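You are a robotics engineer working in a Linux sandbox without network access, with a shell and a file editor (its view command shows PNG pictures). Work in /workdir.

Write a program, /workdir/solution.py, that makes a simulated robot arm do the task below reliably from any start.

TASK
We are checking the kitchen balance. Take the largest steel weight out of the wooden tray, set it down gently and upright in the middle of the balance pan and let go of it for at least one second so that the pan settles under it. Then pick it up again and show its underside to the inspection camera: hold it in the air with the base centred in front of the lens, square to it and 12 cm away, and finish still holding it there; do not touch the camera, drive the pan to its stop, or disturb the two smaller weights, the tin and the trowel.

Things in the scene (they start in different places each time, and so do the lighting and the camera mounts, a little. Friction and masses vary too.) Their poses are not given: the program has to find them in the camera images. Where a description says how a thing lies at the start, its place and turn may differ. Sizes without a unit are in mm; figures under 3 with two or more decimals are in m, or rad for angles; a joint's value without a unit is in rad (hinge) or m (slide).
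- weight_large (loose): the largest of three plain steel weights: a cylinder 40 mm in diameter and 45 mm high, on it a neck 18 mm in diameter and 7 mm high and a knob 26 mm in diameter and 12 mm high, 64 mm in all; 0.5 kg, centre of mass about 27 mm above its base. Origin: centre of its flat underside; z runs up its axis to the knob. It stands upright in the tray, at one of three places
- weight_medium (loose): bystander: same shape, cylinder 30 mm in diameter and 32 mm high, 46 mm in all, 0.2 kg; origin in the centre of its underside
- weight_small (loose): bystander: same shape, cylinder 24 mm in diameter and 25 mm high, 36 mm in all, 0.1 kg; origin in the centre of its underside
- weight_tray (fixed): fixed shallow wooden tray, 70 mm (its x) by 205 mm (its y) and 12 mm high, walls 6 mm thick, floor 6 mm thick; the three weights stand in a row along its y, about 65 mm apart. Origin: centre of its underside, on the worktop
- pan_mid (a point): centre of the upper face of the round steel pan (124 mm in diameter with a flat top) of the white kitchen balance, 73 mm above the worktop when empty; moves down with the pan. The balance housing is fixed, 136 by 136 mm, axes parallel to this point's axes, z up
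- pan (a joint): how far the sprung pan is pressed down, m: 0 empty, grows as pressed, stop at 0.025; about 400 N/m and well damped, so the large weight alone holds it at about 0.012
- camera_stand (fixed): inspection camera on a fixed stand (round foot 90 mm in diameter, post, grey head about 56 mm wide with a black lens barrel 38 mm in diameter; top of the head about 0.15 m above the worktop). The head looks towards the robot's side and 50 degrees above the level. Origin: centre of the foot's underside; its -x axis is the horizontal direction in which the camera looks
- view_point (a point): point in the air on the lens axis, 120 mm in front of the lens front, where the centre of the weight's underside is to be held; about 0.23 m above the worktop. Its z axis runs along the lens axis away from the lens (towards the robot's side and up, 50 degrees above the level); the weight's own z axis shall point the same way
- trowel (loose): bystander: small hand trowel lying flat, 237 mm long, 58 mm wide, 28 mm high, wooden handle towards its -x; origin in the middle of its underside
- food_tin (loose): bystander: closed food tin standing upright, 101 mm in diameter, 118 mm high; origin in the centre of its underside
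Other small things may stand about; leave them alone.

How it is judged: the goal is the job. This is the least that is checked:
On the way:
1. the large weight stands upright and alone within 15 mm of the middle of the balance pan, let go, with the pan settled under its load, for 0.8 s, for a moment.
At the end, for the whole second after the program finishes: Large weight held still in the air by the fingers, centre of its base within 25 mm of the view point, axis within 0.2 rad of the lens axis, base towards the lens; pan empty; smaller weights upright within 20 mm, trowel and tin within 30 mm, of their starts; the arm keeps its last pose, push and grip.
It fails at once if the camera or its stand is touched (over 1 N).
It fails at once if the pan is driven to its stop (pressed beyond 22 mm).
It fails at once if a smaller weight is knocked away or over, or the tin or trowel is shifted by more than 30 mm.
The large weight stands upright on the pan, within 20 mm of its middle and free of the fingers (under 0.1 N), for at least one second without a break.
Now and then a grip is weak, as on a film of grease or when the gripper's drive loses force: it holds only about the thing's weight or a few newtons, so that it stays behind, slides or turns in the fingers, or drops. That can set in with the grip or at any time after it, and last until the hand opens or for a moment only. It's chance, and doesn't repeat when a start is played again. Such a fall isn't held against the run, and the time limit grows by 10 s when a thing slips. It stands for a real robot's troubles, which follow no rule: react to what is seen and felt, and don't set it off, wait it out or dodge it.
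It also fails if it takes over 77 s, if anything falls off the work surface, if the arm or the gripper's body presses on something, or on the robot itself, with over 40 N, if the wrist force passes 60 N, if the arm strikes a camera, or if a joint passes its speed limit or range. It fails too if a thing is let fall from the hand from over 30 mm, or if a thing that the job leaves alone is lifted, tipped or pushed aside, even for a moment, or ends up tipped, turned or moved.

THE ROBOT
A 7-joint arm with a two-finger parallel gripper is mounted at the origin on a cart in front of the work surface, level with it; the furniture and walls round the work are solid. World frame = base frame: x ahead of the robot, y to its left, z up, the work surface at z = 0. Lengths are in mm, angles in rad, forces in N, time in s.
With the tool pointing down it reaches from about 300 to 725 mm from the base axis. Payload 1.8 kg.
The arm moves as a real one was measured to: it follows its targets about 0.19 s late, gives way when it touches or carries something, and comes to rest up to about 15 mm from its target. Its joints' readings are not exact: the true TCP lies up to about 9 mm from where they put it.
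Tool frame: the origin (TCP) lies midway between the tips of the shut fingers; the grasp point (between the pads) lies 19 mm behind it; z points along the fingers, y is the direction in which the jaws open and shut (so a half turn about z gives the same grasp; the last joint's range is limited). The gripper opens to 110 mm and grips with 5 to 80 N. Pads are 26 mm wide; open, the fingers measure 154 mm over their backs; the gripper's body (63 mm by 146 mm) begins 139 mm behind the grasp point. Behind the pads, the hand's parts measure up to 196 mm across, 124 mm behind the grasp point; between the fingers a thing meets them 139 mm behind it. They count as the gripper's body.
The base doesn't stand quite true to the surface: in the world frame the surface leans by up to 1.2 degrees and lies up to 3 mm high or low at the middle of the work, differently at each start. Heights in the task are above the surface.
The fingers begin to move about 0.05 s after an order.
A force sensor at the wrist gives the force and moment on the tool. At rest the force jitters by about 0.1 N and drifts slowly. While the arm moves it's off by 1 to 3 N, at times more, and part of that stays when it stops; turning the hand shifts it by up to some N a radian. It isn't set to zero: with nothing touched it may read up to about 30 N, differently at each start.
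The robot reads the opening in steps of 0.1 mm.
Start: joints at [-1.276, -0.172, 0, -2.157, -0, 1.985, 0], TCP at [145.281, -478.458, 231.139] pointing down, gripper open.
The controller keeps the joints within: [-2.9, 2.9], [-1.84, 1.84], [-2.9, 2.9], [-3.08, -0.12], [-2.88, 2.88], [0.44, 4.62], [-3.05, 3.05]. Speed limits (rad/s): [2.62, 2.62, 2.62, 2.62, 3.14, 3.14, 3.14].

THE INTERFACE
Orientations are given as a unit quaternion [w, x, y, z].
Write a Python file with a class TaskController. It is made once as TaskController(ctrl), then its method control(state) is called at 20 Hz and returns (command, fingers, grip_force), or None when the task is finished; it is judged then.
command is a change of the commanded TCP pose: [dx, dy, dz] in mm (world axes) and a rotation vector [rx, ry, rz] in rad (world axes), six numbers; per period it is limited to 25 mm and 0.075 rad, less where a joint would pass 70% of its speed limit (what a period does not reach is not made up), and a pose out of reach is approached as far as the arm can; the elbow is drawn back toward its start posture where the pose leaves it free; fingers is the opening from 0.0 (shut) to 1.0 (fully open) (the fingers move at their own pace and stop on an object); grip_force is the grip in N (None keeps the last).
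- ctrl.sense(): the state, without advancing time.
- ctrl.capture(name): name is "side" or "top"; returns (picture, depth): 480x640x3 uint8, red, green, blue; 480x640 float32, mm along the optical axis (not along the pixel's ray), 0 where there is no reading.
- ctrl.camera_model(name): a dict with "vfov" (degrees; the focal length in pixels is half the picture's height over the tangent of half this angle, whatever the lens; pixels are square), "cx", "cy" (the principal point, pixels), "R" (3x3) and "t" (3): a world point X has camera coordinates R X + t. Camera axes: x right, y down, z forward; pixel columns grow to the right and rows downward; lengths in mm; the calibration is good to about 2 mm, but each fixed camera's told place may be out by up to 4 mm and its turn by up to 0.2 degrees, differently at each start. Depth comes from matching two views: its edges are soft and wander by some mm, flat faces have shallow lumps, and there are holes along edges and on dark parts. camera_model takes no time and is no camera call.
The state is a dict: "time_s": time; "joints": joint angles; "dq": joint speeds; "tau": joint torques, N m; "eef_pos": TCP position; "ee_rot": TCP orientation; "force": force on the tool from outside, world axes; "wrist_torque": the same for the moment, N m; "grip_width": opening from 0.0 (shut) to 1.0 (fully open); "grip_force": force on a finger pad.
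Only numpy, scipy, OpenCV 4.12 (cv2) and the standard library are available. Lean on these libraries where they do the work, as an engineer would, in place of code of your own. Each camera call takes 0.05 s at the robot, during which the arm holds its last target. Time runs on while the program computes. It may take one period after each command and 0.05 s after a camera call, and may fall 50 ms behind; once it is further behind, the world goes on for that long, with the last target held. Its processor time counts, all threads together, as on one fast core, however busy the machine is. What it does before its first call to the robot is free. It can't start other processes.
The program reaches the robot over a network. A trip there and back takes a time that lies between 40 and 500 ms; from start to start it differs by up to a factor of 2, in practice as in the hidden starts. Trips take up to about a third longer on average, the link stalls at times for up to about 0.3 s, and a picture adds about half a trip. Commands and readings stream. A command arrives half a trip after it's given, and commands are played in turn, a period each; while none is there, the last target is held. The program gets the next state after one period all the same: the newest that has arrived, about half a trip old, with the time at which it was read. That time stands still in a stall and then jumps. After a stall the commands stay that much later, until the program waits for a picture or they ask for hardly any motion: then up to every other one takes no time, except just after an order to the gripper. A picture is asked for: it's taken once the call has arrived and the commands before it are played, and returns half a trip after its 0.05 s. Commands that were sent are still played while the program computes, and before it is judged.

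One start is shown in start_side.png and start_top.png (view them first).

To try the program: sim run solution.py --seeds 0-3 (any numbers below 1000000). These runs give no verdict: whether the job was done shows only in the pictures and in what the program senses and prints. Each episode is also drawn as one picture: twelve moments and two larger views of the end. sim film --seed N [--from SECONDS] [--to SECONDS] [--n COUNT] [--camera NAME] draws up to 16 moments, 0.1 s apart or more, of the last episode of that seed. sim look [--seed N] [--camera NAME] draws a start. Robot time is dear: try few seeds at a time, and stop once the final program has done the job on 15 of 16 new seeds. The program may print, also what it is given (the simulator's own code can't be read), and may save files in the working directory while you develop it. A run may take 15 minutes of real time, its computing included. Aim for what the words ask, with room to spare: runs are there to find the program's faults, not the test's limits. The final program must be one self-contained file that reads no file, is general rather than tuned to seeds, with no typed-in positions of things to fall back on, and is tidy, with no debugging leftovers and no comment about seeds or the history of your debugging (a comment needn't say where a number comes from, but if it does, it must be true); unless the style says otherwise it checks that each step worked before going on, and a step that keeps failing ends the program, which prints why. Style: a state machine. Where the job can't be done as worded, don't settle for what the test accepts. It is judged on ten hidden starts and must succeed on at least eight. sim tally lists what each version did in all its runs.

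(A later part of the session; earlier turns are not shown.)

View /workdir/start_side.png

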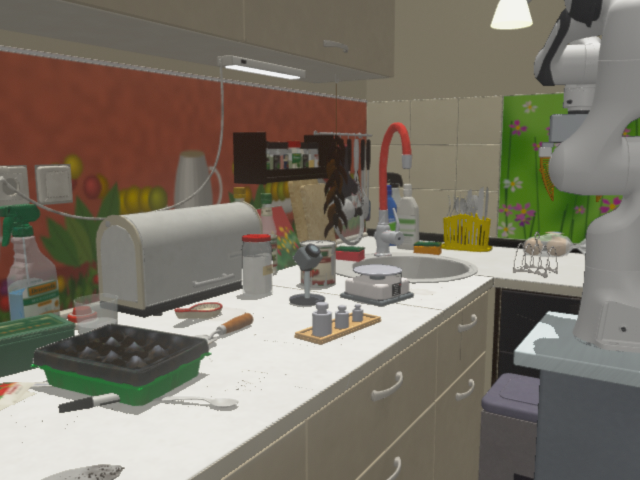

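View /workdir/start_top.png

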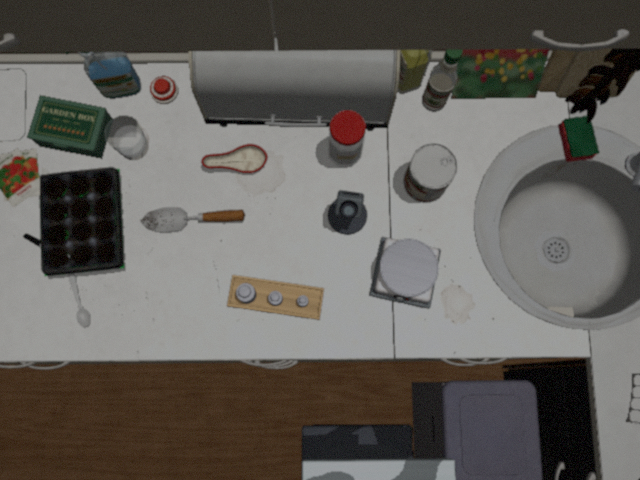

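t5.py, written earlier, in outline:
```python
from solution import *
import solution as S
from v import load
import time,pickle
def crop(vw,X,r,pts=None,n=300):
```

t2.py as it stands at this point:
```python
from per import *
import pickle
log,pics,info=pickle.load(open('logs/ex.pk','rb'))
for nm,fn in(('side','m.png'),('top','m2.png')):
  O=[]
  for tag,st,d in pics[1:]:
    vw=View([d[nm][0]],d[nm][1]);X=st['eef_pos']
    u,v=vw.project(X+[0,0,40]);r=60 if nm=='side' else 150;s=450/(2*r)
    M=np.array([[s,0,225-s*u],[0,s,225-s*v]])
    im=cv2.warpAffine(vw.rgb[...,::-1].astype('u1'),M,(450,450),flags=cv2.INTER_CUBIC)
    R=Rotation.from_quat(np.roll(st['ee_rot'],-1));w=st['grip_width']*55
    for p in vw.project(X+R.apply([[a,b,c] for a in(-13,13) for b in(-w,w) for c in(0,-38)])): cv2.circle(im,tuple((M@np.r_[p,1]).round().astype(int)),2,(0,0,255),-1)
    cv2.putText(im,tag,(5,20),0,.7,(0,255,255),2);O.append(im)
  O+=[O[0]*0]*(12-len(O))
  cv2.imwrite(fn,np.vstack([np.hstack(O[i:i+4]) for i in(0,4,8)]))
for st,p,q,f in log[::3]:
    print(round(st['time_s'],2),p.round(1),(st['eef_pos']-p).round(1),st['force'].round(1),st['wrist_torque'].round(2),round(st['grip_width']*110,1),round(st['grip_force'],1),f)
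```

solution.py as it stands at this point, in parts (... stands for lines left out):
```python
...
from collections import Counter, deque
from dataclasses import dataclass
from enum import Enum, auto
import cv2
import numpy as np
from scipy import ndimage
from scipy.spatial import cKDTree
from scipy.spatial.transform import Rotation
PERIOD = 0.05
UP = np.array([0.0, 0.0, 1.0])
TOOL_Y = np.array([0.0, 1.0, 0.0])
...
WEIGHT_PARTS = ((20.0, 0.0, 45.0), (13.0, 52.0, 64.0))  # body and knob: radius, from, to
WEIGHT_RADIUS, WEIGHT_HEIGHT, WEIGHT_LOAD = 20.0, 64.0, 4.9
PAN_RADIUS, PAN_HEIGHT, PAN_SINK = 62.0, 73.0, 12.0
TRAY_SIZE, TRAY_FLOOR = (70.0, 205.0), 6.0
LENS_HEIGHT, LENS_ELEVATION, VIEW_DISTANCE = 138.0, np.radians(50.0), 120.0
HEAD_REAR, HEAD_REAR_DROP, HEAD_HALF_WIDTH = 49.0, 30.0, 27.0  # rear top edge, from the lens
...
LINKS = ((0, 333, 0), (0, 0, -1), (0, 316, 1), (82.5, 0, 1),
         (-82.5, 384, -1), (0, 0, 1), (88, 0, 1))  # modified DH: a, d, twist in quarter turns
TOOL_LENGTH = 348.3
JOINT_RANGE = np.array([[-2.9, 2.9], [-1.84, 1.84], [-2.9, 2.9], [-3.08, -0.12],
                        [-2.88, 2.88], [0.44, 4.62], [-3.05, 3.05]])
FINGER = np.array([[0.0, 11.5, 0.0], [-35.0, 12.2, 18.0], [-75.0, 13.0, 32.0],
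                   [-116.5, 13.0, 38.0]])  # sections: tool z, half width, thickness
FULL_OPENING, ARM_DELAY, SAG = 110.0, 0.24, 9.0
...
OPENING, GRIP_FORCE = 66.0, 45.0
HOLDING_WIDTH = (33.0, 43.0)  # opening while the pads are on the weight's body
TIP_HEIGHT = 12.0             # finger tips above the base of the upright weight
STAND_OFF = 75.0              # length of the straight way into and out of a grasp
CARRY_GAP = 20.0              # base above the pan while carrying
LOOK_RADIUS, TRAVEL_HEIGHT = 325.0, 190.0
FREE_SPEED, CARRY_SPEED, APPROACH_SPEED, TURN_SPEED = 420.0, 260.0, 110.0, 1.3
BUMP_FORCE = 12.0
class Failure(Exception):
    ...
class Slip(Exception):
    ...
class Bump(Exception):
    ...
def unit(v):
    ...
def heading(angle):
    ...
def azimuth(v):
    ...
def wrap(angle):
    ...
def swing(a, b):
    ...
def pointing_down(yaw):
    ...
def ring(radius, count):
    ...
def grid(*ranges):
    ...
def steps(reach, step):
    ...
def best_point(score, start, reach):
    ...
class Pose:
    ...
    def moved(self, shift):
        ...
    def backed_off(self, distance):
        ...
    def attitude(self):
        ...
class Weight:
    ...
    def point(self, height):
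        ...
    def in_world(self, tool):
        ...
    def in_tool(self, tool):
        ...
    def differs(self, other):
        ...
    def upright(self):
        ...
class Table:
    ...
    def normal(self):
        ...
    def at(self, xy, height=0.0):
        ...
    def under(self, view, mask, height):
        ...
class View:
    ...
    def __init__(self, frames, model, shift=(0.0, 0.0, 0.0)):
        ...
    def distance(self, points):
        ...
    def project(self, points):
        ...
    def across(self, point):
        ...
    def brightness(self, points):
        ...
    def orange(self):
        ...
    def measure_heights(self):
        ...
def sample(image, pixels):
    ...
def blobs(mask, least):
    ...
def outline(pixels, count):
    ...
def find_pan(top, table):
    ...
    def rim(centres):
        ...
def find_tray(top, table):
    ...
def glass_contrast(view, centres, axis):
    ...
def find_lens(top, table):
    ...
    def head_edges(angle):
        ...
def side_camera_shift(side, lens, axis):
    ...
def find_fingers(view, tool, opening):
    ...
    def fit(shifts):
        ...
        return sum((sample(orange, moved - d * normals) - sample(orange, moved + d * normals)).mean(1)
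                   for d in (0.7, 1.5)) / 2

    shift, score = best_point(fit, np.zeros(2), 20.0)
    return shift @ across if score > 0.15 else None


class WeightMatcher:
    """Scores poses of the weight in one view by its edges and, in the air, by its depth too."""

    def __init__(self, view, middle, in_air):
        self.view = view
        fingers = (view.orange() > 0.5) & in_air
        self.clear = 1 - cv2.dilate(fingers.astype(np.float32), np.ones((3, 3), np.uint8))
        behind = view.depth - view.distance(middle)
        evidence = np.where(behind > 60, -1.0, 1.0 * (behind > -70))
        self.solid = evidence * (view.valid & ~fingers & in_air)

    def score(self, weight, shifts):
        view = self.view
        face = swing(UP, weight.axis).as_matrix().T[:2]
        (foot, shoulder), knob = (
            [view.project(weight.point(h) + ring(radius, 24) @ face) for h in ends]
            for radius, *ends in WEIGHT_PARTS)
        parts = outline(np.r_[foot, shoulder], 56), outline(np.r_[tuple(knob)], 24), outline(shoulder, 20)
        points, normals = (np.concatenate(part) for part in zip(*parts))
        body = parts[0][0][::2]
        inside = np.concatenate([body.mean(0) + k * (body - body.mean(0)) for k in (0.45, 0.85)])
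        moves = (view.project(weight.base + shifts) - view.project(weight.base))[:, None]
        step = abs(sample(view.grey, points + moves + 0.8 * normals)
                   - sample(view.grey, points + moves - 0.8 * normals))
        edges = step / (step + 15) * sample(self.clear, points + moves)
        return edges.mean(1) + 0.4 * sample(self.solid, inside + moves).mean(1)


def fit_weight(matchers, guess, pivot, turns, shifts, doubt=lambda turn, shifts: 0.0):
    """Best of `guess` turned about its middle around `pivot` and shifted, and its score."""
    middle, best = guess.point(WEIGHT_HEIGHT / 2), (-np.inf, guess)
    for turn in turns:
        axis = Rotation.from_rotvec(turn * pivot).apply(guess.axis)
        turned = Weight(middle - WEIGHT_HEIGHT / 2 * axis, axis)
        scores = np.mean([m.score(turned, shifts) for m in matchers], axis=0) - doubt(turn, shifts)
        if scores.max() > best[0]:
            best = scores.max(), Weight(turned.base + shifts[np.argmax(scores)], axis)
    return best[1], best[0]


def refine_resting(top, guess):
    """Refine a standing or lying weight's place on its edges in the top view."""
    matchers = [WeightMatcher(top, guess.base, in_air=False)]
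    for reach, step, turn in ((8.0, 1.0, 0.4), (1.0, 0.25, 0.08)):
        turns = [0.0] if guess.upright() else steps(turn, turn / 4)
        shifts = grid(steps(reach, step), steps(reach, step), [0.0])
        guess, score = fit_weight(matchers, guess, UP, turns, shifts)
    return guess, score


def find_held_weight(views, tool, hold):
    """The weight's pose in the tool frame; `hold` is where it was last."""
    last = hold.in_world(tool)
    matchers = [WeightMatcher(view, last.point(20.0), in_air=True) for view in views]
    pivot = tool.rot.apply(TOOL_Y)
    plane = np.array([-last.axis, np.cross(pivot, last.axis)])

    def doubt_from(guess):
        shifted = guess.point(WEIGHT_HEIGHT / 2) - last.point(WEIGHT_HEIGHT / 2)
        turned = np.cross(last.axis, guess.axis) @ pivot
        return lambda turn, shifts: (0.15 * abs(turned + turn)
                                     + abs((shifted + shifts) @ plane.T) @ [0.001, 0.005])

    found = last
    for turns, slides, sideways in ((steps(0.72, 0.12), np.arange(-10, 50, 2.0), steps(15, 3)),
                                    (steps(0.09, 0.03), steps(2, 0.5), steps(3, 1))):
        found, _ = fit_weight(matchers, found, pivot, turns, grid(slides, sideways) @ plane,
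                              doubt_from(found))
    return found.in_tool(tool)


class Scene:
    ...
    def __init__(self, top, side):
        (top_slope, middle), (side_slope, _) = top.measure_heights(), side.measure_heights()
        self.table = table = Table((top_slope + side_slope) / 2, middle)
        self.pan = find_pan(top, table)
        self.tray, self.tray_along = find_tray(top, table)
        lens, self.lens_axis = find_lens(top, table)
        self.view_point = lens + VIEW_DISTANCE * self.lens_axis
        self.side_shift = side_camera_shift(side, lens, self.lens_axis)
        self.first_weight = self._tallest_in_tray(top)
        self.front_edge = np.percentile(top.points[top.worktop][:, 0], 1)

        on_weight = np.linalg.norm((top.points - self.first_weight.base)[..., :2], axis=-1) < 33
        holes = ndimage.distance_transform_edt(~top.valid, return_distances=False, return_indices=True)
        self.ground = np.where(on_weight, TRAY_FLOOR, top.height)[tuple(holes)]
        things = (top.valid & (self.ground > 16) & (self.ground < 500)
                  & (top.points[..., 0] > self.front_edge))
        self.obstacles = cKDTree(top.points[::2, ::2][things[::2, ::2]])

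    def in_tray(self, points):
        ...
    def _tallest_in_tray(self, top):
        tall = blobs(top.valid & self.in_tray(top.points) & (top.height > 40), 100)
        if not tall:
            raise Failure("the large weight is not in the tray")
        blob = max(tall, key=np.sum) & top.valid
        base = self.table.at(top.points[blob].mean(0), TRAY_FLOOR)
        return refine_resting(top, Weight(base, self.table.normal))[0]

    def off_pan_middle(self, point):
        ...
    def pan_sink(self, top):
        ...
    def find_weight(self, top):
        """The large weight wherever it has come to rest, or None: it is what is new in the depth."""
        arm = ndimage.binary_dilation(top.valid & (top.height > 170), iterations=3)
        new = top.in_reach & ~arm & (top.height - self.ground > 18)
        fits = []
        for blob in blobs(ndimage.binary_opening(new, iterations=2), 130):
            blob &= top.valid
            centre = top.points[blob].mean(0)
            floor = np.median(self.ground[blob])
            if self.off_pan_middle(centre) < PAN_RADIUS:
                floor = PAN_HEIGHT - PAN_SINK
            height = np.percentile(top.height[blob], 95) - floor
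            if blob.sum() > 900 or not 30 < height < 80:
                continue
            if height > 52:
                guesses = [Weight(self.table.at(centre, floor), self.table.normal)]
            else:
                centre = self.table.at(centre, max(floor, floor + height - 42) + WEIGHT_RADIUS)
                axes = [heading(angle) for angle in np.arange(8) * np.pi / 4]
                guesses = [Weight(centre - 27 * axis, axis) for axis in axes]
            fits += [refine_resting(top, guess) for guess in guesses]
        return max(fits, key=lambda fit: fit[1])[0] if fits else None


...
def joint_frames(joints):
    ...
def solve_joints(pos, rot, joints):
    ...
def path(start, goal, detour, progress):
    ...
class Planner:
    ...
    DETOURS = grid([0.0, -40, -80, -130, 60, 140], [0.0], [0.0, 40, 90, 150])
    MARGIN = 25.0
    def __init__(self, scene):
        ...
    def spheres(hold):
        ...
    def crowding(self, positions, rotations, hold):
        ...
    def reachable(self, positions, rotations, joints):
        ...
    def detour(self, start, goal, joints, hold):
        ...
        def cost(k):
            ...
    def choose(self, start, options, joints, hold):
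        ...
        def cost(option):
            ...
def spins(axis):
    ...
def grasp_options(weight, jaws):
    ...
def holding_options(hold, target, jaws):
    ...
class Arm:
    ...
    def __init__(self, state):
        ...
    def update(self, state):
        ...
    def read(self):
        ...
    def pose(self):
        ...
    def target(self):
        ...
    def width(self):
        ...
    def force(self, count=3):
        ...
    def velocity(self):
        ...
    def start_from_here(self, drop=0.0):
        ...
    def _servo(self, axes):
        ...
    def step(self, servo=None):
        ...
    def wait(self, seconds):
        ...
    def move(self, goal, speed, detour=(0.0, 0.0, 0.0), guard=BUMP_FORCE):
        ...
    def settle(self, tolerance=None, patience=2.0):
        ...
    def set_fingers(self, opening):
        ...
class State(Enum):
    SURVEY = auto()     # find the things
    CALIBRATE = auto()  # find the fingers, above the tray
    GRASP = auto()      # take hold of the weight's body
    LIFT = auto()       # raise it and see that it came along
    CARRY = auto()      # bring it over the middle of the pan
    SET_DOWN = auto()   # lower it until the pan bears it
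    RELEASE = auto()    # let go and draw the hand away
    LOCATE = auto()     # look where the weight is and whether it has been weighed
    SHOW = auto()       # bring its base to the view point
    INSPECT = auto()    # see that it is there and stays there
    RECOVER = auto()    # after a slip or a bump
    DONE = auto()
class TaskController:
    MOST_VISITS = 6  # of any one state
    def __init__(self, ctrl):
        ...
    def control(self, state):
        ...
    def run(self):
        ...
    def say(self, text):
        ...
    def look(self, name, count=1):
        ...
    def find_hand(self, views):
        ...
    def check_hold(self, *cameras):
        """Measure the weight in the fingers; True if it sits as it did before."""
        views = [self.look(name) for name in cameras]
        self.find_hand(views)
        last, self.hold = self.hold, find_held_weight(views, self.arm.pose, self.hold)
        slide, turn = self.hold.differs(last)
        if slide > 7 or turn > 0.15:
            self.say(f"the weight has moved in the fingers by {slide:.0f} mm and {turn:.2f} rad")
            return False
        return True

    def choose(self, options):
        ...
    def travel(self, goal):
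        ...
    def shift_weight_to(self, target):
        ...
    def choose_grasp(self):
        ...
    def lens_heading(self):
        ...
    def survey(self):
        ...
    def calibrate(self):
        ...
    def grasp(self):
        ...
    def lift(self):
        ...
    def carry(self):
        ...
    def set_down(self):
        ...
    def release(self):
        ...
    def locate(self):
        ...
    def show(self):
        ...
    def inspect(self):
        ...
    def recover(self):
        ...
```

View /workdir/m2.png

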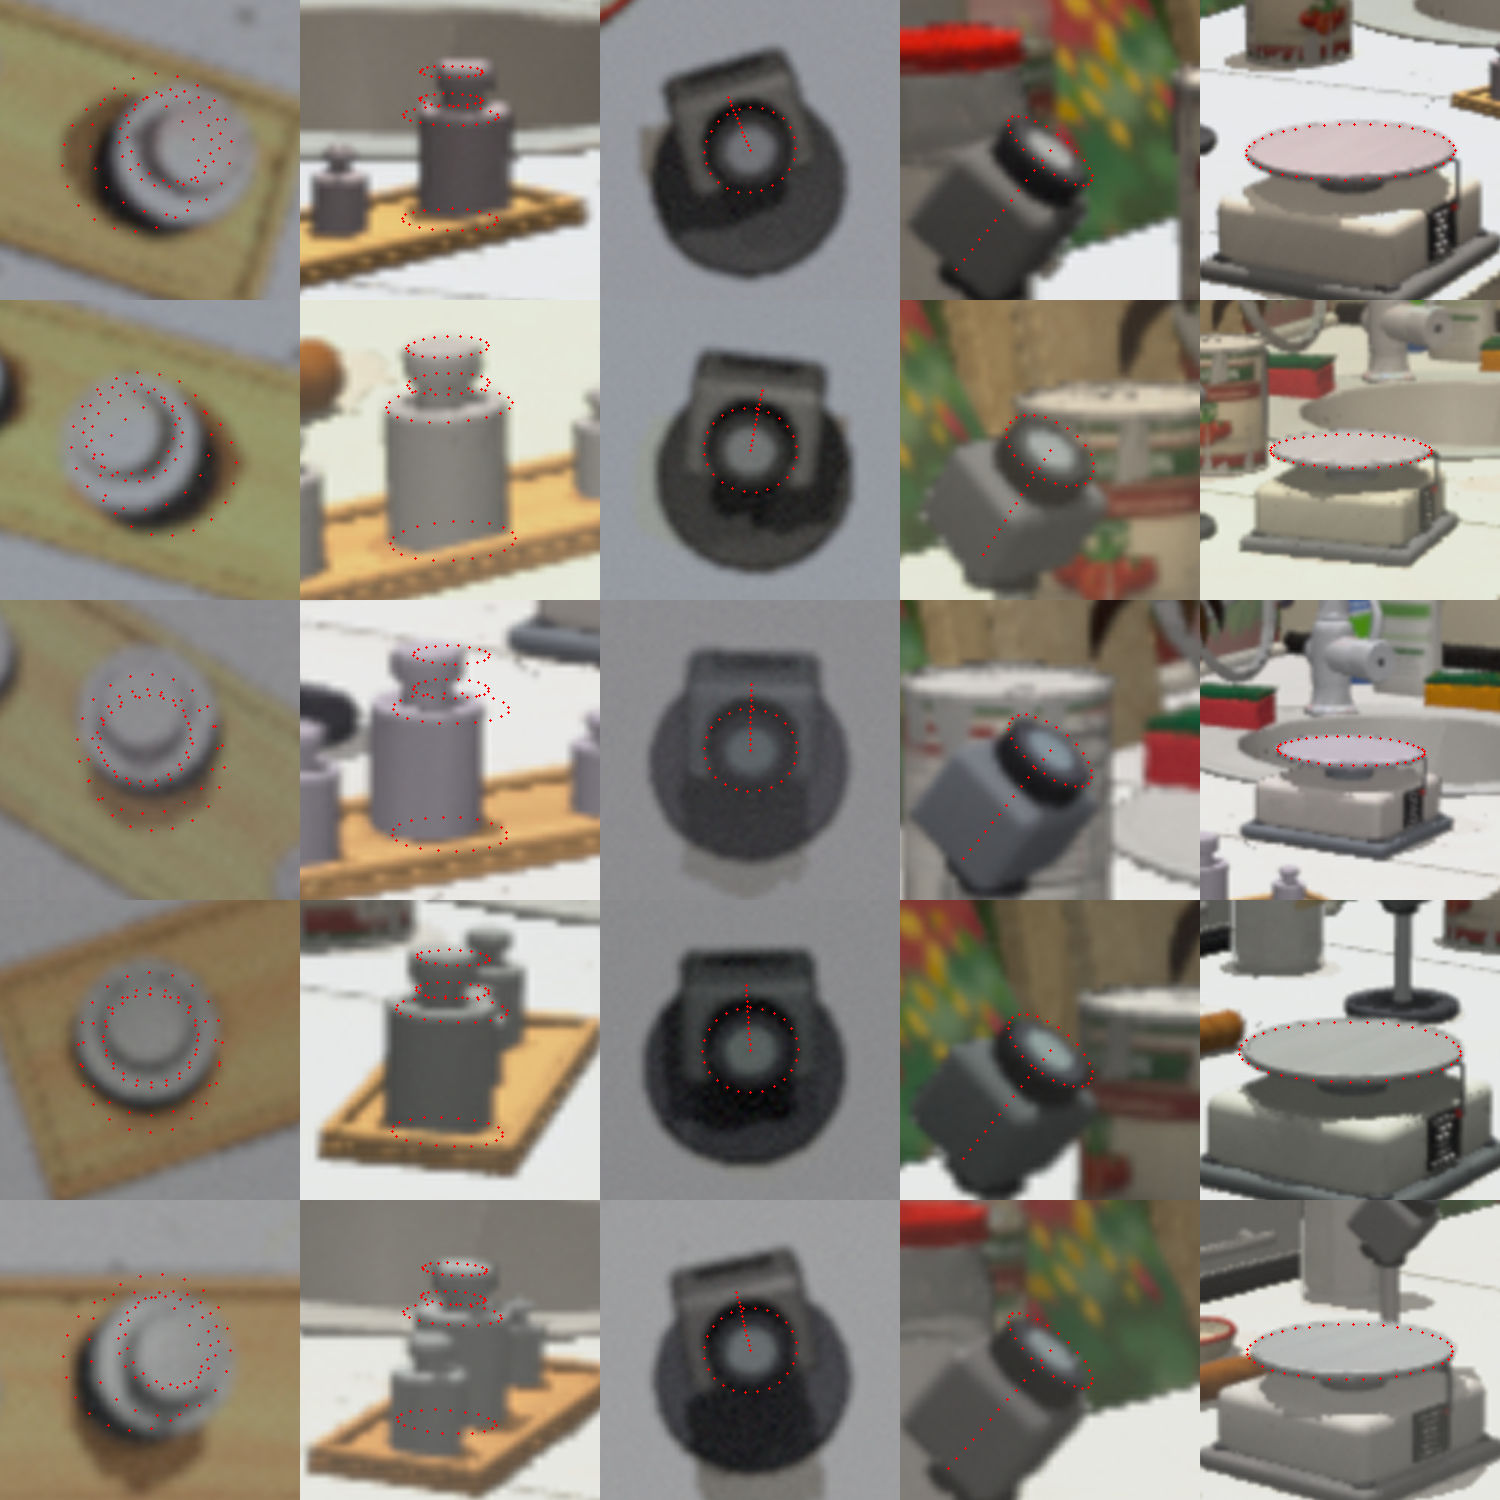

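```bash
cd /workdir; python3 - <<'E'
s=open('solution.py').read()
a=s.index('def refine_resting');b=s.index('def find_held_weight')
s=s[:a]+'''def refine_standing(top, guess):
    """Refine a standing weight's place in the top view.

    Its shoulder and knob are bright discs with darker rims, and it is less yellow than the tray;
    a shadow's edge is neither.
    """
    red, _, blue = cv2.split(top.rgb)
    yellow = (red - blue) / (red + blue + 10)
    around = np.c_[ring(1.0, 48), np.zeros(48)]

    def fit(shifts):
        bases = guess.base + np.c_[shifts, np.zeros(len(shifts))][:, None]
        score = 0.0
        for radius, _, height in WEIGHT_PARTS:
            face, rim = (top.brightness(bases + (height - 1) * guess.axis + r * around)
                         for r in (radius - 3.5, radius))
            score += np.tanh((face - rim) / 15).mean(1)
        inner, outer = (sample(yellow, top.project(bases + 25 * guess.axis + r * around))
                        for r in (WEIGHT_RADIUS - 3, WEIGHT_RADIUS + 3))
        return score + 4 * (outer - inner).mean(1)

    shift, score = best_point(fit, np.zeros(2), 7.0)
    return Weight(guess.base + np.r_[shift, 0.0], guess.axis), score


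def refine_lying(top, guess):
    """Refine a lying weight's place and direction on its edges in the top view."""
    matchers = [WeightMatcher(top, guess.base, in_air=False)]
    for reach, step, turn in ((5.0, 1.0, 0.4), (1.0, 0.5, 0.08)):
        shifts = grid(steps(reach, step), steps(reach, step), [0.0])
        guess, score = fit_weight(matchers, guess, UP, steps(turn, turn / 4), shifts)
    return guess, score


'''+s[b:]
s=s.replace("return refine_resting(top, Weight(base, self.table.normal))[0]","return refine_standing(top, Weight(base, self.table.normal))[0]")
s=s.replace("""                guesses = [Weight(self.table.at(centre, floor), self.table.normal)]
""","""                guess = Weight(self.table.at(centre, floor), self.table.normal)
                fits.append(refine_standing(top, guess))
""").replace("""                guesses = [Weight(centre - 27 * axis, axis) for axis in axes]
            fits += [refine_resting(top, guess) for guess in guesses]
""","""                fits += [refine_lying(top, Weight(centre - 27 * axis, axis)) for axis in axes]
""").replace("axis=-1) < 33","axis=-1) < 36").replace("self.ground > 16","self.ground > 22")
open('solution.py','w').write(s)
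E
python3 t5.py
cat > t6.py <<'E'
from t5 import *
log,pics,info=pickle.load(open('logs/ex.pk','rb'))
mk=lambda d,n,sh=np.zeros(3):View([d[n][0]],d[n][1],sh)
sc=Scene(mk(pics[0][2],'top'),mk(pics[0][2],'side'))
print(sc.first_weight,np.abs([l[0]['joints'][2] for l in log]).max())
O=[]
for tag,st,d in pics[1:]:
    v=mk(d,'side',sc.side_shift);tool=Arm(st).read();t=time.time()
    sh=find_fingers(v,tool,st['grip_width']*110);tool=tool.moved(sh)
    if tag=='closed': print(sc.first_weight.in_tool(tool))
    if tag in('lift','overpan','onpan'):
        for g in(12,25,0):
            h=find_held_weight([v],tool,Weight(np.array([0,0,g*1.]),-UP));print(tag,h.base.round(1),h.axis.round(2),round(time.time()-t,2))
        O.append(crop(v,tool.pos,30,wpts(h.in_world(tool))))
    print(tag,sh.round(1))
top=mk(pics[-1][2],'top');top.measure_heights();w=sc.find_weight(top);print(w,sc.pan,sc.pan_sink(top))
O.append(crop(top,w.base,25,wpts(w)))
cv2.imwrite('m.png',np.hstack(O))
E
python3 t6.py
```

View /workdir/m2.png

View /workdir/m.png

```text
0.18 0.01 [-1.4 -0.8 -0.6] [544.2  55.5   6. ] [602. 208. 229.] [-0.62 -0.1   0.77] 336 1.12 1.12 0.0
   side-top [0.5 0.2 0.2]
0.14 0.02 [-2.1  0.  -7.3] [549.9 290.8   8.1] [591. 137. 230.] [-0.64  0.05  0.77] 350 1.75 1.75 0.0
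   side-top [ 0.  -0.6  1.7]
0.13 0.01 [ 1.4  1.3 -1.9] [563.7  57.3   6.3] [581. 102. 231.] [-0.66 -0.05  0.75] 341 1.18 1.18 0.0
   side-top [-0.3  0.5 -2.2]
0.13 0.01 [ 1.8  3.1 -8.4] [550.2 404.   10.6] [530. 190. 231.] [-0.62 -0.2   0.76] 337 1.26 1.26 0.0
   side-top [-0.  -1.   2.3]
0.13 0.02 [ 3.6  3.  -3.3] [567.1 286.2   5.3] [614.  63. 229.] [-0.63 -0.01  0.77] 346 1.04 1.04 0.0
   side-top [-0.3 -0.8  1.5]
0.14 0.01 [ 1.3  1.7 -3.4] [ 467.6 -155.3    1.2] [604. 164. 231.] [-0.62 -0.19  0.76] 337 1.19 1.19 5.0
   side-top [-0.8  0.1 -1.5]
0.13 0.02 [-0.9 -0.9  1.9] [589.1 382.3   5.2] [564. 124. 230.] [-0.62  0.15  0.77] 344 1.18 1.18 0.0
   side-top [ 0.  -0.5  1.2]
0.13 0.01 [-0.9 -1.   1.9] [495.6 209.6   6.7] [532. 116. 230.] [-0.63 -0.02  0.77] 334 1.06 1.06 0.0
   side-top [0.5 0.2 0.2]
0.13 0.02 [ 0.1  0.4 -1.6] [508.  142.3   6.1] [555. 122. 230.] [-0.65 -0.02  0.76] 337 -1.26 1.89 0.0
   side-top [ 0.4 -1.1  4.1]
0.13 0.01 [ -1.    1.5 -10.7] [ 462.2 -108.5    8.2] [577. 196. 229.] [-0.61 -0.17  0.77] 335 -1.5 1.65 0.0
   side-top [ 0.8  1.  -2.5]
Weight(base=array([549.90144986, 290.83712723,   8.03622381]), axis=array([-6.48358304e-04, -1.21487494e-02,  9.99925991e-01])) 0.5202958790638945
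high [-0.5  0.3 -4. ]
hover [-1.8  0.  -4.3]
down [-2.2 -0.1 -3.9]
Weight(base=array([ 0.71207471, -0.65815627, 11.15243222]), axis=array([ 0.02657422,  0.01226815, -0.99957156]))
closed [-2.3  0.  -4.3]
lift [ 1.3  0.  11.3] [ 0.21 -0.   -0.98] 0.08
lift [ 8.  0. 16.] [ 0. -0. -1.] 0.14
lift [ 2.3  0.  11. ] [ 0.18 -0.   -0.98] 0.2
lift [-1.8  0.  -4.3]
overpan [-4.8 -0.  60.6] [ 0.15  0.   -0.99] 0.08
overpan [-4.8  0.  60.6] [ 0.15  0.   -0.99] 0.14
overpan [-2.9  0.  12.9] [ 0.06  0.   -1.  ] 0.2
overpan [-0.2  0.5 -3.1]
onpan [-5.8  0.  12.3] [ 0.12 -0.   -0.99] 0.08
onpan [-1.9 -0.  12.9] [ 0.09 -0.   -1.  ] 0.14
onpan [-5.8 -0.  12.3] [ 0.12 -0.   -0.99] 0.21
onpan [-0.6  0.4 -3.1]
open [-0.6  0.4 -2.7]
turned [ 1.4  0.8 -1.6]
away [ 1.1  0.5 -0.8]
Weight(base=array([474.02319971, -10.87670852,  59.34988367]), axis=array([-6.48358304e-04, -1.21487494e-02,  9.99925991e-01])) [479.135561   -12.60207796  71.32336806] 11.198005598455744
```

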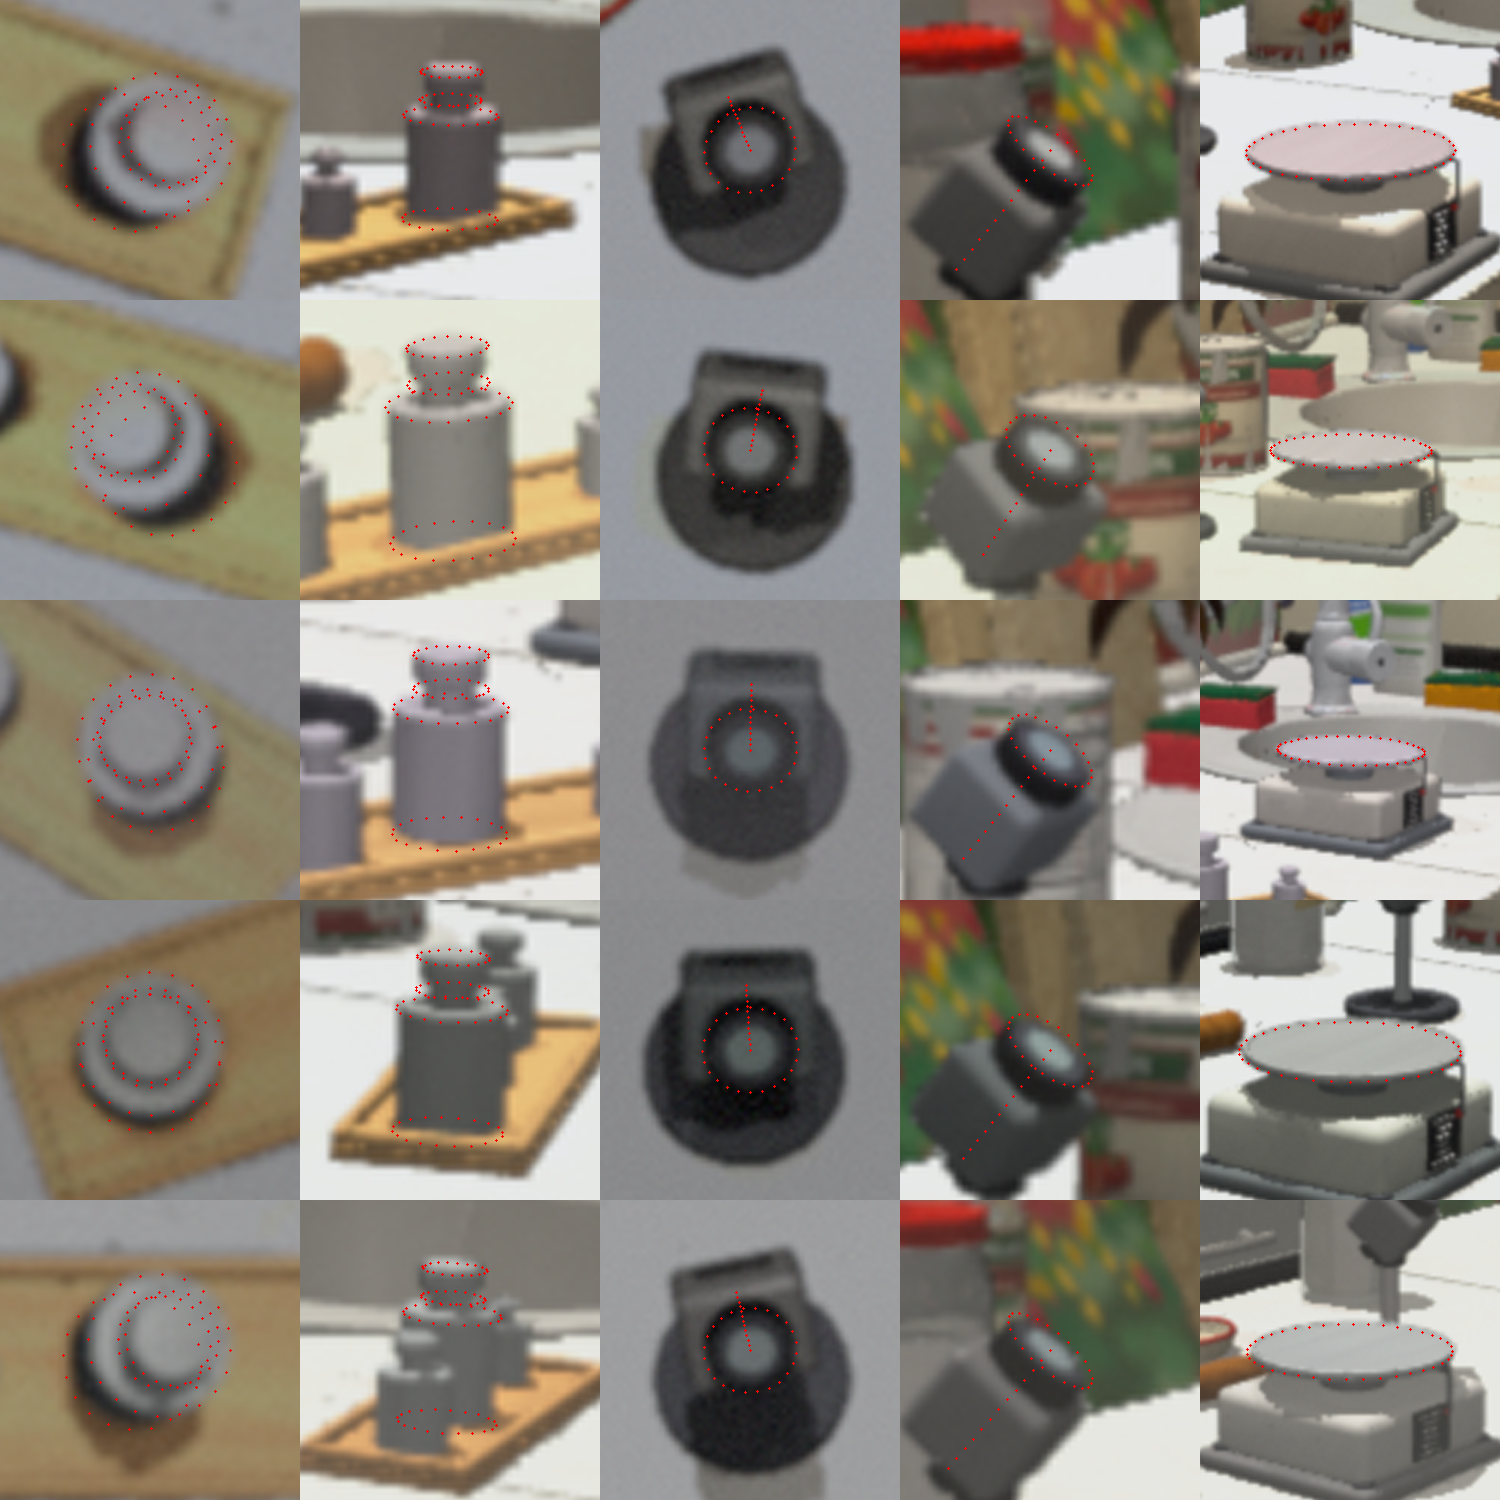

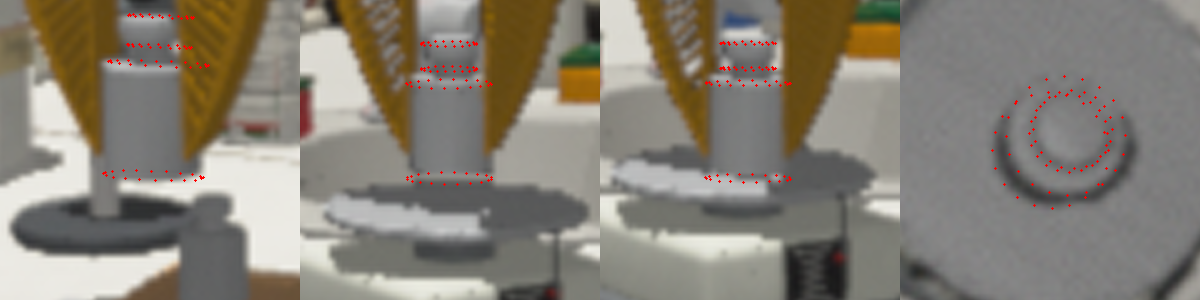

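```bash
cd /workdir; python3 - <<'E'
s=open('solution.py').read()
a=s.index('class WeightMatcher');b=s.index('def fit_weight')
s=s[:a]+'''class WeightMatcher:
    """Scores poses of the weight in a view by its outline and by what is new since the first view."""

    def __init__(self, view, first, middle, margin):
        self.view = view
        fingers = view.orange() > 0.5
        self.clear = 1 - cv2.dilate(fingers.astype(np.float32), np.ones((3, 3), np.uint8))
        behind = view.depth - view.distance(middle)
        as_before = first.valid & (view.depth > first.depth - margin)
        solid = np.where((behind > 60) | as_before, -1.0, 1.0) * (view.valid & (behind > -70))
        recoloured = abs(view.rgb - first.rgb).sum(2) > 20
        self.solid = (0.7 * solid + np.where(recoloured, 0.3, -0.3)) * ~fingers

    def score(self, weight, shifts):
        view = self.view
        face = swing(UP, weight.axis).as_matrix().T[:2]
        parts = [outline(view.project(np.concatenate([weight.point(h) + ring(radius, 24) @ face
                                                      for h in ends])), count)
                 for (radius, *ends), count in zip(WEIGHT_PARTS, (64, 28))]
        points, normals = (np.concatenate(part) for part in zip(*parts))
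        inside = np.concatenate([edge.mean(0) + k * (edge[::2] - edge.mean(0))
                                 for edge, _ in parts for k in (0.45, 0.85)])
        moves = (view.project(weight.base + shifts) - view.project(weight.base))[:, None]
        step = abs(sample(view.grey, points + moves + 0.8 * normals)
                   - sample(view.grey, points + moves - 0.8 * normals))
        edges = step / (step + 15) * sample(self.clear, points + moves)
        return edges.mean(1) + 0.5 * sample(self.solid, inside + moves).mean(1)


'''+s[b:]
s=s.replace('''def refine_lying(top, guess):
    """Refine a lying weight's place and direction on its edges in the top view."""
    matchers = [WeightMatcher(top, guess.base, in_air=False)]
''','''def refine_lying(matcher, guess):
    """Refine a lying weight's place and direction in the top view."""
''').replace("fit_weight(matchers, guess, UP, steps(turn","fit_weight([matcher], guess, UP, steps(turn")
s=s.replace('''def find_held_weight(views, tool, hold):''','''def find_held_weight(views, first_views, tool, hold):''')
s=s.replace('''    matchers = [WeightMatcher(view, last.point(20.0), in_air=True) for view in views]
''','''    matchers = [WeightMatcher(view, first, last.point(20.0), 30.0)
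                for view, first in zip(views, first_views)]
''').replace("0.15 * abs(turned + turn)","0.25 * abs(turned + turn)").replace("np.arange(-10, 50, 2.0)","np.arange(-10, 40, 2.0)")
s=s.replace('''        self.pan = find_pan(top, table)
''','''        self.first_views = {"top": top, "side": side}
        self.pan = find_pan(top, table)
''')
s=s.replace('''                fits += [refine_lying(top, Weight''','''                matcher = WeightMatcher(top, self.first_views["top"], centre, 16.0)
                fits += [refine_lying(matcher, Weight''')
s=s.replace('''        last, self.hold = self.hold, find_held_weight(views, self.arm.pose, self.hold)
''','''        first_views = [self.scene.first_views[name] for name in cameras]
        last, self.hold = self.hold, find_held_weight(views, first_views, self.arm.pose, self.hold)
''')
open('solution.py','w').write(s)
E
sed -i 's/find_held_weight(\[v\],/find_held_weight([v],[sc.first_views["side"]],/' t6.py; sed -i '/ws,_=fit_weight/d' t5.py; python3 t6.py | grep -E "lift|pan"
cat > harness.py <<'E'

import pickle, os, time as _time
_Base = TaskController
DROP = __DROP__
class TaskController(_Base):
    def __init__(s, c):
        super().__init__(c); s.log=[]; s.pics=[]; s.cur=None; s.since=0; s.tag=str(_time.time_ns()%10**7); s.weak=0; s.done=False
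        for n in 'survey calibrate grasp lift carry set_down release locate show inspect recover'.split():
            def w(f=getattr(s,n),n=n):
                s.cur=n; s.since=0; s.trace.append(f"{n}@{s.arm.state['time_s']:.1f}"); return (yield from f())
            setattr(s,n,w)
        s.trace=[]
        cap=c.capture
        class C:
            def capture(_,n):
                f=cap(n); s.pics.append([s.cur,n,f,c.camera_model(n),c.sense(),s.arm.offset.copy(),None if s.hold is None else (s.hold.base,s.hold.axis)]); return f
            sense=staticmethod(c.sense); camera_model=staticmethod(c.camera_model)
        s.ctrl=C()
    def check_hold(s,*c):
        r=super().check_hold(*c); print('   hold',s.cur,s.hold.base.round(1),s.hold.axis.round(2),'off',s.arm.offset.round(1)); return r
    def control(s, st):
        try: out=super().control(st)
        except Exception:
            s.dump(); raise
        a=s.arm; s.since+=1
        s.log.append((s.cur,st,a.reference.pos,a.sent.pos,a.opening))
        if out is None: s.dump(); return None
        if DROP and not s.done and s.cur==DROP[0] and s.since>=DROP[1]:
            s.done=True; s.weak=DROP[2]; print('   forced weak grip',st['time_s'])
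        if s.weak>0:
            s.weak-=1; out=(out[0],DROP[3]/110,5)
        if st['time_s']>86: s.dump(); return None
        return out
    def dump(s):
        print(s.tag,'delay',round(s.arm.delay,2),' '.join(s.trace))
        pickle.dump((s.log,s.pics),open(f'/workdir/logs/r{s.tag}.pk','wb'))
E
cat > go.sh <<'E'
#!/bin/bash
(cat solution.py; sed "s/__DROP__/${2:-None}/" harness.py) > dev.py
sim run dev.py --seeds $1
E
chmod +x go.sh; ./go.sh 0-1
```

```text
lift [ 8.  0. 16.] [ 0. -0. -1.] 0.07
lift [ 7.  0. 16.] [ 0. -0. -1.] 0.13
lift [ 8.  0. 16.] [ 0. -0. -1.] 0.19
lift [-1.8  0.  -4.3]
overpan [-0.   0.  13.5] [ 0.  0. -1.] 0.07
overpan [ 0.   0.  13.5] [ 0.  0. -1.] 0.13
overpan [-0.   0.  13.5] [ 0.  0. -1.] 0.19
overpan [-0.2  0.5 -3.1]
onpan [-8.8  0.  11.1] [ 0.15 -0.   -0.99] 0.07
onpan [-2.9  0.  12.9] [ 0.09 -0.   -1.  ] 0.13
onpan [-8.8 -0.  11.1] [ 0.15 -0.   -0.99] 0.19
onpan [-0.6  0.4 -3.1]
seed 0: ran (14.23 s, 0.6 s of it while the program computed)
  peaks (forces smoothed over 0.04 s; joint_speed as a share of its limit): {'wrist_N': 2.33, 'joint_speed': 0.27}
  printed:
      5.1 s  the fingers don't show in both cameras
      6.7 s  the fingers don't show in both cameras
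      8.2 s  the fingers don't show in both cameras
      9.7 s  the fingers don't show in both cameras
     11.3 s  the fingers don't show in both cameras
     12.8 s  the fingers don't show in both cameras
     12.8 s  giving up in CALIBRATE: the step keeps failing
    9464781 delay 0.4 survey@0.0 calibrate@0.9 calibrate@5.1 calibrate@6.7 calibrate@8.2 calibrate@9.7 calibrate@11.3
seed 1: ran (36.48 s, 1.07 s of it while the program computed)
  peaks (forces smoothed over 0.04 s; joint_speed as a share of its limit): {'wrist_N': 6.13, 'joint_speed': 0.51}
  printed:
       hold lift [ 0.   0.  17.5] [-0. -0. -1.] off [-5.5  5.7 -1.9]
       hold carry [ 0.   0.  13.5] [-0. -0. -1.] off [-8.   4.5 -3.9]
     21.8 s  weighed: 4.3 mm from the middle, pan down by 11.3 mm
     28.9 s  the weight has moved in the fingers by 6 mm and 0.18 rad
       hold lift [ 5.8 -0.   9.5] [-0.19 -0.   -0.98] off [-7.8  4.8 -4.2]
       hold inspect [ 1.8 -0.  10.2] [-0.19 -0.   -0.98] off [-4.   2.1 -6.4]
       hold inspect [ 1.9 -0.  10.7] [-0.19 -0.   -0.98] off [-4.2  2.6 -5.6]
     35.1 s  showing the base: 1.0 mm from the view point, 0.02 rad off the axis
    1861779 delay 0.36 survey@0.0 calibrate@0.8 grasp@4.3 lift@10.7 carry@12.7 set_down@16.2 release@18.3 locate@19.9 grasp@21.8 lift@27.3 show@28.9 inspect@32.3 inspect@34.4
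seed 0 drawn, picture: /workdir/pics/film_13_0.png
seed 1 drawn, picture: /workdir/pics/film_13_1.png
2 run
```

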